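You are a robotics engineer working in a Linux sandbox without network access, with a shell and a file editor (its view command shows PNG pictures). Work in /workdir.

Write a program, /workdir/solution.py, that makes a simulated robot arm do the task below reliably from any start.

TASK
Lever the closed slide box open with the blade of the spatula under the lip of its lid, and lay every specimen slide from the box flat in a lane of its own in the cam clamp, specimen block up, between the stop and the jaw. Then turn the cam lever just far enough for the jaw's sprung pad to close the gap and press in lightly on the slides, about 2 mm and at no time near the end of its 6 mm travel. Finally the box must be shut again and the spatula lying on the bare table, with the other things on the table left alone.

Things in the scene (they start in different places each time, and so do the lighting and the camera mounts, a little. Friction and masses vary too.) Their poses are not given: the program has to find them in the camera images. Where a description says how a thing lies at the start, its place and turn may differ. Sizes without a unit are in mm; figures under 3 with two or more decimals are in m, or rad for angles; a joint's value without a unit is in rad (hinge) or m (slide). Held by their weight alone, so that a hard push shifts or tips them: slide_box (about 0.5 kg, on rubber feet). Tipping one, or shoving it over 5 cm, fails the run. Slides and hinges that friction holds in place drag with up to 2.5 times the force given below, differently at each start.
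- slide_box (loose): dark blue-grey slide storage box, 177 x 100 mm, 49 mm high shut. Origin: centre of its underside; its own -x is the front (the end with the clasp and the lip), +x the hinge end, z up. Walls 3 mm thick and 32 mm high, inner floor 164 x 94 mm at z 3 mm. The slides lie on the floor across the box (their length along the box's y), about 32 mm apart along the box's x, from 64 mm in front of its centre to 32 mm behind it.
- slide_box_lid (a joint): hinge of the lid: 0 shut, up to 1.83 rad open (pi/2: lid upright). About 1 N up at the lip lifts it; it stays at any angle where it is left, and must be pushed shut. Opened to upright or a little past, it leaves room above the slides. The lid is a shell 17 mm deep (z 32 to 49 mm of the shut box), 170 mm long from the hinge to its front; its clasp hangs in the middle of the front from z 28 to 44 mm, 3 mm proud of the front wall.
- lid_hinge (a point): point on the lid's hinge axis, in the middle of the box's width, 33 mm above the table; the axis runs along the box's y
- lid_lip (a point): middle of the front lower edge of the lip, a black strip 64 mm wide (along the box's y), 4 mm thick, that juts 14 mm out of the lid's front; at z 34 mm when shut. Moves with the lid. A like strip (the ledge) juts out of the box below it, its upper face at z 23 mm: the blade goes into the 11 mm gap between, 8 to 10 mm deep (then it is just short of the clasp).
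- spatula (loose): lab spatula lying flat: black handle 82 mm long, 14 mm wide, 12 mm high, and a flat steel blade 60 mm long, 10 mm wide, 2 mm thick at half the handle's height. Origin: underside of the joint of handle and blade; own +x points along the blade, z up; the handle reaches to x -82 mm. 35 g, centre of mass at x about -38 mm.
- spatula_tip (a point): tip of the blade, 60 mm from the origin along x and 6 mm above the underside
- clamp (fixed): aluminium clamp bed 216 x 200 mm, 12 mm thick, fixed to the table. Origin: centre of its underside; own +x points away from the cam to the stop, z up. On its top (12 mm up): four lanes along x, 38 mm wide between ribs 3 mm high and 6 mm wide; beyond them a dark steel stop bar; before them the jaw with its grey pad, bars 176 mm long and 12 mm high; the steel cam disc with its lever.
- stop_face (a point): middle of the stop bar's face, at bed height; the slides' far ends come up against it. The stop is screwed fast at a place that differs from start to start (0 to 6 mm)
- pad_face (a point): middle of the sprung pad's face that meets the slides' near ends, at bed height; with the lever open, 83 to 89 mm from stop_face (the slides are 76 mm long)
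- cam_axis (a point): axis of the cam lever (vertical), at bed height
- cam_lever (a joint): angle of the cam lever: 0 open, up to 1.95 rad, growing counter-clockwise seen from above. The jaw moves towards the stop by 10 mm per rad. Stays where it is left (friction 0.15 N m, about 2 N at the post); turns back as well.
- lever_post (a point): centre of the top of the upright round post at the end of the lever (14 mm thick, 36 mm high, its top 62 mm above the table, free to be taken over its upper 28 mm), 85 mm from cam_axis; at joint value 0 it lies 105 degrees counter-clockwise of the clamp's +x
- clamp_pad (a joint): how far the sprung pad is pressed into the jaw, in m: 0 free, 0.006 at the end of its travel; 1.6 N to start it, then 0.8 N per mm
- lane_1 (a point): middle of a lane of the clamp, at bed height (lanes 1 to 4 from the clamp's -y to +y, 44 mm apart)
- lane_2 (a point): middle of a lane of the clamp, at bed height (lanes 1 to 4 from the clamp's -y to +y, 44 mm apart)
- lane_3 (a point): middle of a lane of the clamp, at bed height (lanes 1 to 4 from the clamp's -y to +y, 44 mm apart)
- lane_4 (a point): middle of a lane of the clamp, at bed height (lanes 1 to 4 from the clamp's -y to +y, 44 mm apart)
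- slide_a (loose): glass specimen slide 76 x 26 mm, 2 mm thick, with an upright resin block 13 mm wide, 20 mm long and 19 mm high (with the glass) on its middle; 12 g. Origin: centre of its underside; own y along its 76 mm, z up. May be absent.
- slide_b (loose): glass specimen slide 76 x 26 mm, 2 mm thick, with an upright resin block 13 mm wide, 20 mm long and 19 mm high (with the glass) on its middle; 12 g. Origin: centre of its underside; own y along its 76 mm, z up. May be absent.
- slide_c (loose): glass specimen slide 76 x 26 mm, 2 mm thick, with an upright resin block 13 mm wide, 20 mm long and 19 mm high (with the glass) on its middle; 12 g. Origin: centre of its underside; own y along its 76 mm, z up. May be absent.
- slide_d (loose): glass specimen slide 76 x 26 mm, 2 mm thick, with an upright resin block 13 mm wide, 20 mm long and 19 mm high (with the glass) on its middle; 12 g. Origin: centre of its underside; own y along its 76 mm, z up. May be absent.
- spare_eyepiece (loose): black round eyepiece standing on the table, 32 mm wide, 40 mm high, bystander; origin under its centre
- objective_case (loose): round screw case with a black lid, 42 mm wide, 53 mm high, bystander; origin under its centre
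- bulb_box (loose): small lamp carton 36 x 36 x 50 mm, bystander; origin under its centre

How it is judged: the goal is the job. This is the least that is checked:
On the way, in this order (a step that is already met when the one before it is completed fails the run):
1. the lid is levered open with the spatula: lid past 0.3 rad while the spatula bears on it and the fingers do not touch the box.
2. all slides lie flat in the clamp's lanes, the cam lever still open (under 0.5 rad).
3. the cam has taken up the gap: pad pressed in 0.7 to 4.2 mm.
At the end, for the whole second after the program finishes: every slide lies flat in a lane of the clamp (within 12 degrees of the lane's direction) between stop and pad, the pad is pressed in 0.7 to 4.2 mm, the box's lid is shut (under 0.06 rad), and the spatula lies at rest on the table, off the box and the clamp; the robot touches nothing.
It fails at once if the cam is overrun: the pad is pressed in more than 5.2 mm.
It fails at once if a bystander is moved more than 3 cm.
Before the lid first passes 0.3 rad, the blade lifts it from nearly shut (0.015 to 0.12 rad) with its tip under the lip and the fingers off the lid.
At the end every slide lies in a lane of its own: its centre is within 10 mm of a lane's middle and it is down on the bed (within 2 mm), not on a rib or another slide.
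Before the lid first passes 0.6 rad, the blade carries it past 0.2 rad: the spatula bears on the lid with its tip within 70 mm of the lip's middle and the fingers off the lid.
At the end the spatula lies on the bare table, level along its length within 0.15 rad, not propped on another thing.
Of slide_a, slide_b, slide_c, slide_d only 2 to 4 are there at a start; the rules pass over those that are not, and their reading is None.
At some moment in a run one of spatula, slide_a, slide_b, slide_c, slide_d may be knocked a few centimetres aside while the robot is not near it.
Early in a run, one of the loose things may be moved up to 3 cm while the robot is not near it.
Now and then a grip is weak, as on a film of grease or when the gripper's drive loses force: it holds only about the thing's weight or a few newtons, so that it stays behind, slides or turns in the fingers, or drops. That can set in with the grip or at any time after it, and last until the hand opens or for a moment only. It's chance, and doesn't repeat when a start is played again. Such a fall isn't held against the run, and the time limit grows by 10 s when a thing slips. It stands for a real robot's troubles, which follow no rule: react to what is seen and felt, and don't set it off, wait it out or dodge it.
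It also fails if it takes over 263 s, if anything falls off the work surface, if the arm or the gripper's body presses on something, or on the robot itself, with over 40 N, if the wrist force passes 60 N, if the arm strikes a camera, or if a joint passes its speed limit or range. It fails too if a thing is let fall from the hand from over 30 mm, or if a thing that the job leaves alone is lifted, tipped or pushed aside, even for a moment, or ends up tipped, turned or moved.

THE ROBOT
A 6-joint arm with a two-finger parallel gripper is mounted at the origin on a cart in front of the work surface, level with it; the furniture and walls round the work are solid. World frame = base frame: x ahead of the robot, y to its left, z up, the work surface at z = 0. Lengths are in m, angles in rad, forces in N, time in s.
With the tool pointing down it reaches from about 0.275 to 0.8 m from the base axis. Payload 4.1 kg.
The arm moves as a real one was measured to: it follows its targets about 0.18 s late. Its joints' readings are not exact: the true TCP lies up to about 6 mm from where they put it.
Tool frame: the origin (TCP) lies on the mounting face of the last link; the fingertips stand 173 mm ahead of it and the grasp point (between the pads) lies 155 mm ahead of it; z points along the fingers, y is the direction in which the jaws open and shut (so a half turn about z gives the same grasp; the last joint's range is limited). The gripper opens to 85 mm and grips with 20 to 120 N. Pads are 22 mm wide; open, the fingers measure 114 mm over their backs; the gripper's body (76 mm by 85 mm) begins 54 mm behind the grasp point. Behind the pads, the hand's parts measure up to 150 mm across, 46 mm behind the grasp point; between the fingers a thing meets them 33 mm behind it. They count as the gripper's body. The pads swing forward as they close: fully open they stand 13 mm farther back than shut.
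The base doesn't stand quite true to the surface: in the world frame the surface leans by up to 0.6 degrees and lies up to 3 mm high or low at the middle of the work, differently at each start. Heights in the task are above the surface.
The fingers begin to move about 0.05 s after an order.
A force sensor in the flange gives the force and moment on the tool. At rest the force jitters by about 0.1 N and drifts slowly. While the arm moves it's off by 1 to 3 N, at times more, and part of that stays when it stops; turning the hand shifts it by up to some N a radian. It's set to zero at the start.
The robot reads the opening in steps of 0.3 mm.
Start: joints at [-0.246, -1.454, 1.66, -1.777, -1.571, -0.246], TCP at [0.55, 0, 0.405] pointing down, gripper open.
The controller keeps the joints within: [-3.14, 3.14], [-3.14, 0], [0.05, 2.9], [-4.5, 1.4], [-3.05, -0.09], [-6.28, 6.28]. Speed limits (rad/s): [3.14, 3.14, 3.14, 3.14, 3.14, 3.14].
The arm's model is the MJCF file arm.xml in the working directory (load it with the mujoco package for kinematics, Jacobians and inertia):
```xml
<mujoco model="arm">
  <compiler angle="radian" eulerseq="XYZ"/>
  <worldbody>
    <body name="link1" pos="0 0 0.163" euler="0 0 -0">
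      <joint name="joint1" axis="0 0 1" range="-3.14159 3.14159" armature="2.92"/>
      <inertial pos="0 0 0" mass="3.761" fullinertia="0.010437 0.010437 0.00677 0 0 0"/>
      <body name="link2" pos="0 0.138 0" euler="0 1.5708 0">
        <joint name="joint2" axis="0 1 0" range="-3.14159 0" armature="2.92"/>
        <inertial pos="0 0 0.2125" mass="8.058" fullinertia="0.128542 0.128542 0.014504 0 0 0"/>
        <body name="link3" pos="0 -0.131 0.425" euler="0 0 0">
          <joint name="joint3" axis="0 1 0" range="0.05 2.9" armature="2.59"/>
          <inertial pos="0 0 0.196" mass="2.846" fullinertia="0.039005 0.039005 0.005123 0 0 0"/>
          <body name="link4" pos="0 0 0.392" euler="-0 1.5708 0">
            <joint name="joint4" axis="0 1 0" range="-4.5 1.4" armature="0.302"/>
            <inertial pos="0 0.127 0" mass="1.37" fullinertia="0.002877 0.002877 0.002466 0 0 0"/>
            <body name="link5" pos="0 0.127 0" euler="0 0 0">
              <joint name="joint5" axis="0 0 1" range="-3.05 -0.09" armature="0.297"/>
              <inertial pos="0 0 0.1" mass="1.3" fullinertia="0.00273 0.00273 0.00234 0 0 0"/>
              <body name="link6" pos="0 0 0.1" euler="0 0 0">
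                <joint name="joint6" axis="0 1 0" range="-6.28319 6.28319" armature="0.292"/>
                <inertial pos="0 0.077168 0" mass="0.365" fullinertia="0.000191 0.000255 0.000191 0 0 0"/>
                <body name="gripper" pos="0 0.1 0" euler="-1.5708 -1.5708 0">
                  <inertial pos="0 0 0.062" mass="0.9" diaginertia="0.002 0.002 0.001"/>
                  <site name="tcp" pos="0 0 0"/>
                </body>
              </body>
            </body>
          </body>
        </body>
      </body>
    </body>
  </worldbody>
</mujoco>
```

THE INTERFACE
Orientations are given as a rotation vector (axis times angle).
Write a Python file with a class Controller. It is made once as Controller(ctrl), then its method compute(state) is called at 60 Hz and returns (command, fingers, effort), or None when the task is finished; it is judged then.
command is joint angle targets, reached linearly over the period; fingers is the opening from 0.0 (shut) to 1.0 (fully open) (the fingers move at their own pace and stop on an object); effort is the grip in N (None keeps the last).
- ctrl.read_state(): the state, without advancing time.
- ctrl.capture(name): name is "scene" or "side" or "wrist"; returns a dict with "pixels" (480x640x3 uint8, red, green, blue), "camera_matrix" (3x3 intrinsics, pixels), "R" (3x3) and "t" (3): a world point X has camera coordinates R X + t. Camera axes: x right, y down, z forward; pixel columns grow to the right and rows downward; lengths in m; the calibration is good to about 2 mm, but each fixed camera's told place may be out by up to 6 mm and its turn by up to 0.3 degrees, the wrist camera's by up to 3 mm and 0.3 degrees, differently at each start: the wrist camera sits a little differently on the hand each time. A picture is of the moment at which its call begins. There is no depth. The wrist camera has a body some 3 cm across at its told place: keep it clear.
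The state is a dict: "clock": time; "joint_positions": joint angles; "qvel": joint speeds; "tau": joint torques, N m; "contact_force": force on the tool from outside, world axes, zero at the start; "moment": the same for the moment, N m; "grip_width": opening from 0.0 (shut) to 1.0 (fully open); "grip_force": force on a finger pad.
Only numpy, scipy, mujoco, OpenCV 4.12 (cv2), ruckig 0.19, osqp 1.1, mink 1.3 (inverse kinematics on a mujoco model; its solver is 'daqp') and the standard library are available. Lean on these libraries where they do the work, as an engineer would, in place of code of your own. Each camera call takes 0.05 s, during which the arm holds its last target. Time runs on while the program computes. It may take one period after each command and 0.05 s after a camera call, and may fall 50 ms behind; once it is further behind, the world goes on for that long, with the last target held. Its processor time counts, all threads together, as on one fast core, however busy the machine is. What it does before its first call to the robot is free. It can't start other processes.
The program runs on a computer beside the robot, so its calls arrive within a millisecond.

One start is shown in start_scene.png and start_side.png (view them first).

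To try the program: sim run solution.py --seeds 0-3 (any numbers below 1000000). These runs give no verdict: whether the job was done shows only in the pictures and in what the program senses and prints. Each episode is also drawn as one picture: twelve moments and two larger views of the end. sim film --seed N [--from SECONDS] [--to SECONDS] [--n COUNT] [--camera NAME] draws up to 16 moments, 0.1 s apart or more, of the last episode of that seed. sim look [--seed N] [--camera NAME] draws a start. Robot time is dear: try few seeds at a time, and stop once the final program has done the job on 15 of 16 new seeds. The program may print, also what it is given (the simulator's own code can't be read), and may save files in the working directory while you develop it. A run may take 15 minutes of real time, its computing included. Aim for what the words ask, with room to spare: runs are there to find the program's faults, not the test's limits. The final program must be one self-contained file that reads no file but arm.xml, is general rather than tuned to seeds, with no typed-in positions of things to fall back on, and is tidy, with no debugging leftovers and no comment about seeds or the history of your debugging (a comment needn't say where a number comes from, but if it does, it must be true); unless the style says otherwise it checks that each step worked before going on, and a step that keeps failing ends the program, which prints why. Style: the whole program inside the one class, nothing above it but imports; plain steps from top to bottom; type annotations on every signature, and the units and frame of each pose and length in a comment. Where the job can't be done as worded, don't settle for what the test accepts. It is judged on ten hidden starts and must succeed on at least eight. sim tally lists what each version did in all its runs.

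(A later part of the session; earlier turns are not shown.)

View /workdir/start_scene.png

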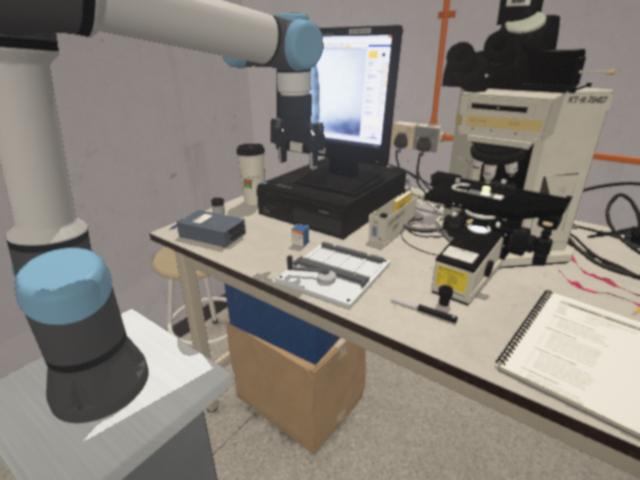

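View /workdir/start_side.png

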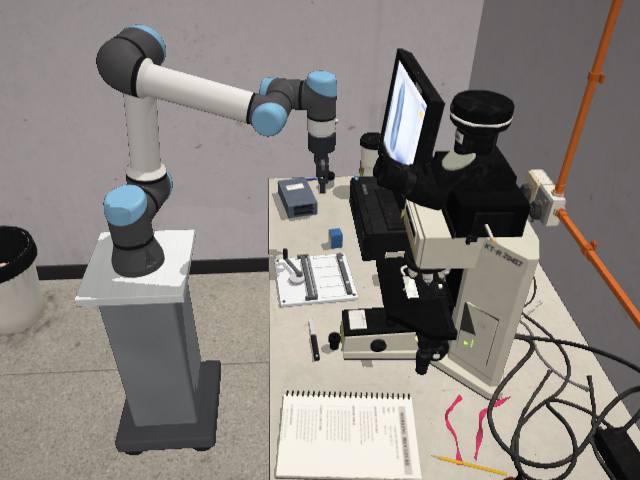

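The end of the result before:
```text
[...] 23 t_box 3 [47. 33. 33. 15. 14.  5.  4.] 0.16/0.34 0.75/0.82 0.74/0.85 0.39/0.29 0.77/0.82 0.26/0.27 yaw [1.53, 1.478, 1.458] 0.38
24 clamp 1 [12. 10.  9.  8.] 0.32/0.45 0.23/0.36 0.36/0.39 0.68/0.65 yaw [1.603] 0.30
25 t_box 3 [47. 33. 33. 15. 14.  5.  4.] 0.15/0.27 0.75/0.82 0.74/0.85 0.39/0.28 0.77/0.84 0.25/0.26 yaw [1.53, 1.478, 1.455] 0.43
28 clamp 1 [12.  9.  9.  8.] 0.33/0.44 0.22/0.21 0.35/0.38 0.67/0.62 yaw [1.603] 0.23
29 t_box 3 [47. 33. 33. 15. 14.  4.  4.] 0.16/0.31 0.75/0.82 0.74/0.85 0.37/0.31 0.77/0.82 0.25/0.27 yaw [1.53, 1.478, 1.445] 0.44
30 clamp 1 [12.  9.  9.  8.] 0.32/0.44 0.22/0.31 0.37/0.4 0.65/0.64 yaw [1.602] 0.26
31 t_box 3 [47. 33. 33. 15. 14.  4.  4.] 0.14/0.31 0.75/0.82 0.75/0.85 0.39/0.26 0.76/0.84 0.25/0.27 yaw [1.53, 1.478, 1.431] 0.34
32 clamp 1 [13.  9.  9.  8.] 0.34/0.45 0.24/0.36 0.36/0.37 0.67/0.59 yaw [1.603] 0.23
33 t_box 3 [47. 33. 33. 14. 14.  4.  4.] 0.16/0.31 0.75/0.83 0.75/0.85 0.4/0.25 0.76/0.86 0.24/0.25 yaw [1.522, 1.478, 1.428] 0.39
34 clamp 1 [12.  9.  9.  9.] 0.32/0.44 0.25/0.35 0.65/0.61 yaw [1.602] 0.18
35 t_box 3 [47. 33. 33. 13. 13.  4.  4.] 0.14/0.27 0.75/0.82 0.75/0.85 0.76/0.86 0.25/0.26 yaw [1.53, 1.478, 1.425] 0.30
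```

```bash
cd /workdir && wc solution.py && sed -n 1,400p solution.py
```

```bash
cd /workdir && sed -n 400,760p solution.py
```

```bash
cd /workdir && sed -n 760,1100p solution.py; cat devtail.py u.py off.py show.py ev.py; ls; sim tally
```

```text
 1078  7428 62525 solution.py
import itertools
from collections.abc import Callable, Generator, Sequence
from typing import Any, NamedTuple

import cv2
import mink
import mujoco
import numpy as np
import ruckig
from scipy.spatial.transform import Rotation


class Controller:
    """Levers the slide box open, clamps its slides and shuts it again.

    Lengths are in mm, angles in rad, forces in N and times in s.
    A pose is (x, y, z, yaw, pitch, roll), in the world frame unless a comment names another. A thing's pose is that
    of its origin in the task description, followed by its joint values if it has any.
    The hand's frame has its origin between the shut fingertips, x towards the camera, y along the jaws' travel and
    z towards the wrist, so a hand with no pitch and no roll points straight down.
    Every step is a generator that yields once per control period.
    """

    class Setback(Exception):
        """A step did not work; it may be tried again."""

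    class View(NamedTuple):
        """One picture of the wrist camera."""

        pixels: np.ndarray  # red, green, blue
        shade: np.ndarray  # the smoothed grey picture in which edges are sought
        clear: np.ndarray  # 1 where the hand hides nothing
        matrix: np.ndarray  # 3 x 4 projection from mm, world frame, to pixels

    Steps = Generator[None, None, Any]
    Body = tuple[np.ndarray, int]  # corners of a convex part (mm) and its tone against the surroundings
    Shape = Callable[[np.ndarray], list[Body]]  # joint values -> parts in the thing's own frame
    Tint = Callable[[View], np.ndarray]  # picture -> mask of the pixels that have a thing's colour
    DARK, LIGHT, EITHER = 1, -1, 0

    RATE = 60.0  # control periods per s
    FINGERTIP = 173.0  # mm from the TCP to the hand's origin
    FULL_OPENING = 85.0  # mm between the pads
    FLIP = np.diag([1.0, -1.0, -1.0])  # turns the hand's axes into the tool's

    # The fixed work cell, mm, world frame. Blocks are (x range, y range, z range).
    WORK_AREA = np.array([[380.0, -520.0], [670.0, 450.0]])  # corners of the part of the bench that is searched
    VIEWPOINTS = ((470.0, -330.0, 215.0), (530.0, -50.0, 235.0), (520.0, 290.0, 250.0))  # hand places that cover it
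    FURNITURE = (((570, 700), (-445, -343), (0, 82)),  # the microscope's base
                 ((655, 900), (-450, -230), (0, 190)),  # the microscope's stage
                 ((670, 900), (-70, 400), (0, 110)))  # the computer
    OFF_TABLE = (((0, 388), (-900, 900), (0, 12)),  # beyond the bench's front edge
                 ((388, 900), (-900, -515), (0, 12)))  # the notebook
    CARRY = 72.0  # mm, world z of the hand at which a held thing passes over all that stands on the bench

    HINGE = np.array([85.0, 0.0, 33.0])  # mm, box frame
    LID_OPEN, LID_OPEN_ENOUGH, LID_SHUT = 1.72, 1.58, 0.025  # rad
    CAM_AXIS = np.array([-43.0, 0.0, 0.0])  # mm, clamp frame
    LEVER_ZERO = np.radians(105.0)  # rad, clamp frame
    JAW_RATE = 10.0  # mm per rad of the lever
    PAD_FACE = -4.0  # mm, clamp frame x, with the lever at 0
    BED = 12.0  # mm, clamp frame z
    LANES = (66.0, 22.0, -22.0, -66.0)  # mm, clamp frame y
    PRESS = 2.0  # mm that the pad is to be pressed in
    SLIDE_LENGTH = 76.0  # mm
    HANDLE, BLOCK = 14.0, 20.0  # mm between the pads on the spatula's handle and on a slide's block

    def __init__(self, ctrl: Any) -> None:
        cv2.setNumThreads(1)
        self.ctrl = ctrl
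        model = mujoco.MjModel.from_xml_path("arm.xml")
        self.target, self.actual = mink.Configuration(model), mink.Configuration(model)
        self.task = mink.FrameTask("tcp", "site", position_cost=1.0, orientation_cost=1.0)
        self.state: dict[str, Any] = {}
        self.pose = np.zeros(6)  # commanded pose of the hand
        self.opening = self.FULL_OPENING  # mm, commanded
        self.effort = 20.0  # N
        self.held = 0.0  # mm, width of the thing in the fingers; 0 for none
        self.rest = np.zeros(6)  # hand pose at which the held thing can be laid down
        self.camera_shift = np.zeros(3)  # mm, hand frame: true less told place of the camera
        self.camera_place = np.zeros(3)  # mm, hand frame
        self.clamp = np.zeros(9)  # pose, stop face (mm, clamp frame x), lever (rad), pad (mm pressed in)
        self.box = np.zeros(7)  # pose, lid (rad)
        self.spatula = np.zeros(6)  # pose in which it was last seen or laid down
        self.home = np.zeros(6)  # pose in which the spatula first lay
        self.in_hand = np.zeros(3)  # mm, hand frame: origin of the held spatula
        self.bystanders: dict[str, list[Controller.Body]] = {}  # mm, world frame
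        self.lid_touched = False  # whether the lid may have moved since it was measured
        self.spatula_stowed = True
        self.slide_count = 0
        self.filled: set[float] = set()  # lanes (mm, clamp frame y) in which a slide lies well
        self.steps = self.run()

    def compute(self, state: dict[str, Any]) -> tuple[np.ndarray, float, float] | None:
        """Advances the job by one control period."""
        self.state = state
        try:
            next(self.steps)
        except StopIteration:
            return None
        except RuntimeError as reason:
            print(f"Gave up: {reason}")
            return None
        return self.target.q, self.opening / self.FULL_OPENING, self.effort

    # ---------------------------------------------------------------- the job

    def run(self) -> Steps:
        """The job from top to bottom."""
        self.target.update(np.array(self.state["joint_positions"]))
        self.pose = self.hand_pose()
        yield from self.attempt(self.survey, 3)
        yield from self.attempt(self.open_box, 6)
        if not self.spatula_stowed:
            yield from self.attempt(self.stow_spatula, 4)
        yield from self.attempt(self.load_slides, 7)
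        yield from self.attempt(self.close_cam, 4)
        yield from self.attempt(self.shut_box, 3)
        yield from self.attempt(self.stow_spatula, 4)
        yield from self.attempt(self.close_cam, 4)  # only looks, unless something was disturbed meanwhile
        print(f"Done: {self.slide_count} slides clamped, pad pressed in {self.clamp[8]:.1f} mm, "
              f"lid at {self.box[6]:.3f} rad, spatula on the table")

    def attempt(self, step: Callable[[], Steps], tries: int) -> Steps:
        """Runs a step until it works, clearing the hand after each setback."""
        for count in range(tries):
            try:
                if count:
                    yield from self.recover()
                return (yield from step())
            except self.Setback as reason:
                failure = f"{step.__name__}: {reason}"
                print(f"{self.state['clock']:.0f} s, {failure}")
        raise RuntimeError(f"{failure} ({tries} tries)")

    def recover(self) -> Steps:
        """Lifts the hand clear and lays down whatever it still holds."""
        yield from self.wait(0.3)
        if self.held:
            yield from self.lay_down(self.rest, self.CARRY + 40.0)
        yield from self.rise(self.CARRY)

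    def survey(self) -> Steps:
        """Calibrates the camera and finds everything on the bench."""
        yield from self.calibrate_camera()
        views = yield from self.sweep()
        clamp = self.find(views, self.clamp_shape, 24.0, joints=(82.0, 0.1, 0.0), play=(3.0, 0.0, 0.0))
        box = self.find(views, self.box_shape, 49.0, joints=(0.0,), play=(0.0,))
        if clamp is None or box is None:
            raise self.Setback("the clamp or the box is not in sight")
        self.clamp, self.box = clamp, box
        spatula = self.find_spatula(views)
        if spatula is None:
            raise self.Setback("the spatula is not in sight")
        self.spatula = spatula
        self.note_bystanders(views)
        yield from self.measure_clamp()

    def open_box(self) -> Steps:
        """Takes the spatula, levers the lid past upright and lays the spatula down again."""
        if self.lid_touched:
            yield from self.measure_box()
        if self.box[6] >= self.LID_OPEN_ENOUGH:
            return
        yield from self.locate_spatula()
        if not self.lies_flat(self.spatula):
            yield from self.move_spatula()
            yield from self.locate_spatula()
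        yield from self.pick_spatula()
        seat = yield from self.spatula_seat()
        if abs(seat) > 3.0:
            raise self.Setback("the spatula sits badly in the fingers")
        if self.box[6] < 0.1:
            yield from self.measure_shut_box()
        firm = yield from self.lever_lid(seat)
        yield from self.lay_spatula_down(self.CARRY if firm else self.CARRY + 55.0)
        yield from self.measure_box()
        if self.box[6] < self.LID_OPEN_ENOUGH:
            raise self.Setback(f"the lid came up to {self.box[6]:.2f} rad only")

    def stow_spatula(self) -> Steps:
        """Makes sure that the spatula lies on the bare table."""
        for _ in range(2):
            yield from self.locate_spatula()
            room = self.clearance([self.spatula], self.spatula_spheres(), self.obstacles() + self.not_bare_table())
            if self.lies_flat(self.spatula) and room[0] > 0.0:
                return
            yield from self.move_spatula()
        raise self.Setback("the spatula does not come to lie on the bare table")

    def load_slides(self) -> Steps:
        """Moves slides into free lanes until the box is empty and every slide seen so far lies in a lane."""
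        loose = (yield from self.inspect_clamp()) if self.slide_count else []
        for _ in range(10):
            if not loose and self.box[6] >= self.LID_OPEN_ENOUGH:
                loose = yield from self.inspect_box()
                self.slide_count = max(self.slide_count, len(loose) + len(self.filled))
            if not self.slide_count:
                raise self.Setback("no slide is to be seen in the box")
            if not loose and len(self.filled) >= self.slide_count:
                return
            yield from self.transfer(loose[0] if loose else (yield from self.seek_slide()))
            loose = yield from self.inspect_clamp()
        raise self.Setback("the slides do not stay in their lanes")

    def close_cam(self) -> Steps:
        """Turns the cam until the pad is seen to be pressed in as wanted on all the slides."""
        for _ in range(5):
            yield from self.inspect_clamp()
            lever, pad = self.clamp[7:]
            if len(self.filled) < self.slide_count:
                if lever > 0.4:
                    yield from self.turn_cam(0.1)
                yield from self.load_slides()
            elif abs(pad - self.PRESS) > 0.6:
                pressed = pad if pad > 0.5 else self.overlap(self.clamp)
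                yield from self.turn_cam(lever + (self.PRESS - pressed) / self.JAW_RATE)
            else:
                return
        raise self.Setback(f"the pad is pressed in {self.clamp[8]:.1f} mm")

    def shut_box(self) -> Steps:
        """Pushes the lid over from behind with the shut fingertips and presses it home."""
        if self.lid_touched:
            yield from self.measure_box()
        arc = []
        for lid in np.linspace(self.box[6] + 0.15, 0.0, 60):
            touch = self.HINGE + self.rotation([0, lid, 0]) @ [-150.0, 0.0, 16.0]  # mm, box frame: on the lid's top
            arc.append(np.r_[self.at(self.box, touch + [11.0, 0.0, 0.0]), self.box[3] + np.pi, 0.0, 0.0])
        self.opening, self.effort = 0.0, 20.0
        yield from self.travel(arc[0], 235.0)
        self.lid_touched = True
        yield from self.move(arc[:-2], 130.0, 12.0)
        yield from self.move(self.lifted(arc[-1], 3.0), 30.0, 12.0)
        yield from self.feel_down(6.0, 7.0)
        yield from self.rise(self.CARRY)
        self.box[6], self.lid_touched = 0.0, False
        yield from self.measure_box()
        if self.box[6] > self.LID_SHUT:
            raise self.Setback(f"the lid still stands at {self.box[6]:.2f} rad")

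    # ---------------------------------------------------------------- the spatula and the lid

    def locate_spatula(self) -> Steps:
        """Measures the spatula's pose from close by, searching the bench if it has gone from its place."""
        for _ in range(2):
            first = yield from self.look(self.at(self.spatula, [-20, 0, 6]), self.spatula[3], 290.0)
            spatula = self.find_spatula([first])
            if spatula is not None:
                break
            spatula = self.find_spatula((yield from self.sweep()))
            if spatula is None:
                raise self.Setback("the spatula is not in sight")
            self.spatula = spatula
        second = yield from self.look(self.at(spatula, [-45, 25, 6]), spatula[3], 240.0)
        self.spatula, match = self.fit([first, second], self.spatula_shape, spatula, [10, 10, 10, 0.1, 0.05, 0])
        print("#spatula", self.spatula, match)
        if match < 0.5:
            raise self.Setback("the spatula does not look as expected")
        self.note_bystanders([first, second])
        if not self.home.any():
            self.home = self.spatula.copy()

    def lies_flat(self, spatula: np.ndarray) -> bool:
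        """Whether a spatula in this pose lies level at the height of the table."""
        return abs(spatula[2] - self.home[2]) < 6.0 and abs(spatula[4]) < 0.06

    def pick_spatula(self) -> Steps:
        """Grips the handle near the centre of mass, leaning the hand if something stands close beside it."""
        options = list(itertools.product(np.arange(-54.0, -27.0, 4.0), np.linspace(-0.35, 0.35, 15)))  # mm along, lean
        poses = [np.r_[self.at(self.spatula, [along, 0, 19.0 * abs(lean)]), self.spatula[3:5], lean]
                 for along, lean in options]
        spheres = self.hand_spheres(self.HANDLE + 10.0)
        room = self.clearance(poses, spheres[spheres[:, 2] > 20.0], self.obstacles() + self.box_parts())
        best = self.roomiest(room, [12.0 * abs(lean) + 0.1 * abs(along + 38.0) for along, lean in options], 8.0)
        along, lean = options[best]
        print("#pick", along, lean, room[best])
        self.in_hand = np.array([-along, 0.0, -1.2 - 14.0 * abs(lean)])
        self.rest = self.resting_place()
        self.spatula_stowed = False
        yield from self.grasp(poses[best], self.HANDLE, 80.0, 1.7)

    def resting_place(self) -> np.ndarray:
        """Hand pose that lays the held spatula on a free patch of table near its first place."""
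        shifts = np.array(list(itertools.product(range(-50, 51, 10), range(-50, 51, 10), (0,))), float)  # mm
        poses = [np.r_[self.at(self.home, -self.in_hand) + shift, self.home[3], 0.0, 0.0] for shift in shifts]
        spatula = self.spatula_spheres() + np.r_[self.in_hand, 0.0]
        room = np.minimum(self.clearance(poses, spatula, self.obstacles() + self.not_bare_table()),
                          3.0 * self.clearance(poses, self.hand_spheres(self.HANDLE + 10.0), self.obstacles()))
        return poses[self.roomiest(room, 0.2 * np.linalg.norm(shifts, axis=1), 45.0)]

    def lay_spatula_down(self, height: float) -> Steps:
        """Carries the spatula at this height (mm, world z) to its resting place."""
        yield from self.lay_down(self.rest, height)
        self.spatula = np.r_[self.at(self.rest, self.in_hand), self.rest[3:]]
        self.spatula_stowed = True

    def move_spatula(self) -> Steps:
        """Takes the spatula from where it was last seen to its resting place."""
        yield from self.pick_spatula()
        yield from self.lay_spatula_down(self.CARRY + 30.0)

    def spatula_seat(self) -> Steps:
        """Returns how far (mm, hand frame x) the front end of the held handle appears to be off its place; sliding
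        and turning in the fingers both shift it."""
        yield from self.wait(0.15)
        view = self.snap()
        shifts = np.arange(-14.0, 14.0, 0.1)
        u, v = np.float32(self.project(view, self.at(self.pose, [self.in_hand + [x, 0, 10] for x in shifts]))).T
        level = np.log(cv2.remap(view.shade, u[None], v[None], cv2.INTER_CUBIC, borderMode=cv2.BORDER_REPLICATE)[0] + 30.0)
        print("#seat", shifts[3 + np.argmax(level[6:] - level[:-6])].round(1), round(self.state["grip_force"]))
        return shifts[3 + np.argmax(level[6:] - level[:-6])]

    def spatula_is_firm(self, seat: float) -> Steps:
        """Whether the grip is strong and the handle still has this seat (mm, hand frame x)."""
        firm = abs((yield from self.spatula_seat()) - seat) < 1.0 and self.state["grip_force"] > 0.3 * self.effort
        if not firm:
            print(f"{self.state['clock']:.0f} s, the grip on the spatula has given way")
        return firm

    def lever_lid(self, seat: float) -> Steps:
        """Slips the blade under the lip and carries the lip round the hinge; returns whether the grip held."""
        start = self.box[6]
        drop = -4.5 if start < 0.1 else -8.0  # mm, lid frame z: the blade's middle below its place when bearing
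        turn, side = self.plan_approach(drop)
        outside = self.blade_pose(start, 192.0, drop, turn, side)
        yield from self.travel(self.lifted(outside, 14.0), self.CARRY + 5.0)
        firm = yield from self.spatula_is_firm(seat)
        if not firm:
            return False
        yield from self.move(outside, 40.0, 6.0)
        self.lid_touched = True
        free = yield from self.follow(self.blade_pose(start, self.bearing(start), drop, turn, side), 25.0, 5.0)
        stops = [start] + [lid for lid in (0.25, 0.65, 1.15, self.LID_OPEN) if lid > start + 0.1]
        for begin, end in itertools.pairwise(stops):
            if free and firm:
                arc = [self.blade_pose(lid, self.bearing(lid), 0.0, turn, side) for lid in np.linspace(begin, end, 15)]
                free = yield from self.follow(arc, 45.0 if begin < 0.2 else 100.0, 9.0)
                firm = yield from self.spatula_is_firm(seat)
        yield from self.follow(self.pose + np.r_[self.rotation(self.box[3:6]) @ [-20.0, 0, 0], 0, 0, 0], 80.0, 20.0)
        return firm and free

    @staticmethod
    def bearing(lid: float) -> float:
        """Distance (mm) from the hinge at which the blade's tip bears on the lip, between its edge and the clasp."""
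        return float(np.interp(lid, [0.0, 0.2, 0.6], [175.0, 175.5, 178.5]))

    def blade_pose(self, lid: float, radius: float, drop: float, turn: float, side: float) -> np.ndarray:
        """Hand pose that puts the level blade's leading corner at (-radius, side, drop), mm from the hinge in the
        frame of a lid opened by `lid`, with the blade turned by `turn` from the box's x."""
        corner = self.HINGE + self.rotation([0, lid, 0]) @ [-radius, side, drop]  # mm, box frame
        tip = self.at(self.box, corner - [5.0 * abs(np.sin(turn)), 0.0, 0.0])  # mm, world frame
        yaw = self.box[3] + turn
        return np.r_[tip - self.rotation([yaw, 0, 0]) @ (self.in_hand + [60.0, 0.0, 6.0]), yaw, 0.0, 0.0]

    def plan_approach(self, drop: float) -> tuple[float, float]:
        """Turn (rad) and place along the lip (mm, box frame y) of the straightest approach that has room."""
        options = list(itertools.product(np.radians(np.arange(-65, 66, 5)), (-20.0, -10.0, 0.0, 10.0, 20.0)))
        spheres = np.vstack([self.hand_spheres(self.HANDLE), self.spatula_spheres() + np.r_[self.in_hand, 0.0]])
        room = np.min([self.clearance([self.blade_pose(self.box[6], radius, drop, *option) for option in options],
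                                      spheres, self.obstacles()) for radius in (175.0, 195.0)], axis=0)
        best = self.roomiest(room, [8.0 * abs(turn) + 0.1 * abs(side) for turn, side in options], 14.0)
        print("#approach", options[best], room[best])
        return options[best]

    def measure_shut_box(self) -> Steps:
        """Measures the shut box and what stands before it, just before the blade goes in."""
        view = yield from self.look(self.at(self.box, [-45, 0, 40]), self.box[3] - np.pi / 2, 260.0)
        box = self.find([view], self.box_shape, 49.0, joints=(0.0,), play=(0.02,))
        if box is None:
            raise self.Setback("the box is not in sight")
        self.box, match = self.fit([view], self.box_shape, np.r_[box[:6], self.box[6]],
                                   [5, 5, 3, 0.05, 0.007, 0.007, 0.02 * (self.box[6] > 0.0)])
        print("#shut box", self.box, match)
        self.note_bystanders([view])

    def measure_box(self) -> Steps:
        """Measures the box and its lid's angle from high above."""
        yield from self.rise(230.0 if self.lid_touched else 0.0)
        view = yield from self.look(self.at(self.box, [10, 0, 0]), self.box[3] - np.pi / 2, 400.0)
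        lids = np.arange(0.0, 1.84, 0.02)
        lid = lids[np.argmax([self.support([view], self.box_shape, np.r_[self.box[:6], a], 4.0) for a in lids])]
        box, match = self.fit([view], self.box_shape, np.r_[self.box[:6], lid], [5, 5, 0.3, 0.05, 0.002, 0.002, 0.05])
        print("#box", box, match)
        if match < 0.55:
            raise self.Setback("the box does not look as expected")
        self.box = np.r_[box[:6], box[6] if box[6] > 0.012 else 0.0]
        self.lid_touched = False

    # ---------------------------------------------------------------- the slides and the clamp

    def inspect_box(self) -> Steps:
        """Returns the poses of the slides in the open box, the foremost first."""
        view = yield from self.look(self.at(self.box, [-15, 0, 10]), self.box[3] - np.pi / 2, 255.0)
        slides = self.find_slides(view, self.box[2] + 3.0)
        places = [self.within(self.box, slide[:3]) for slide in slides]  # mm, box frame
        print("#in box", np.array(places).round(1).tolist())
        order = np.argsort([place[0] for place in places])
        return [slides[i] for i in order if abs(places[i][0]) < 85.0 and abs(places[i][1]) < 50.0]
```

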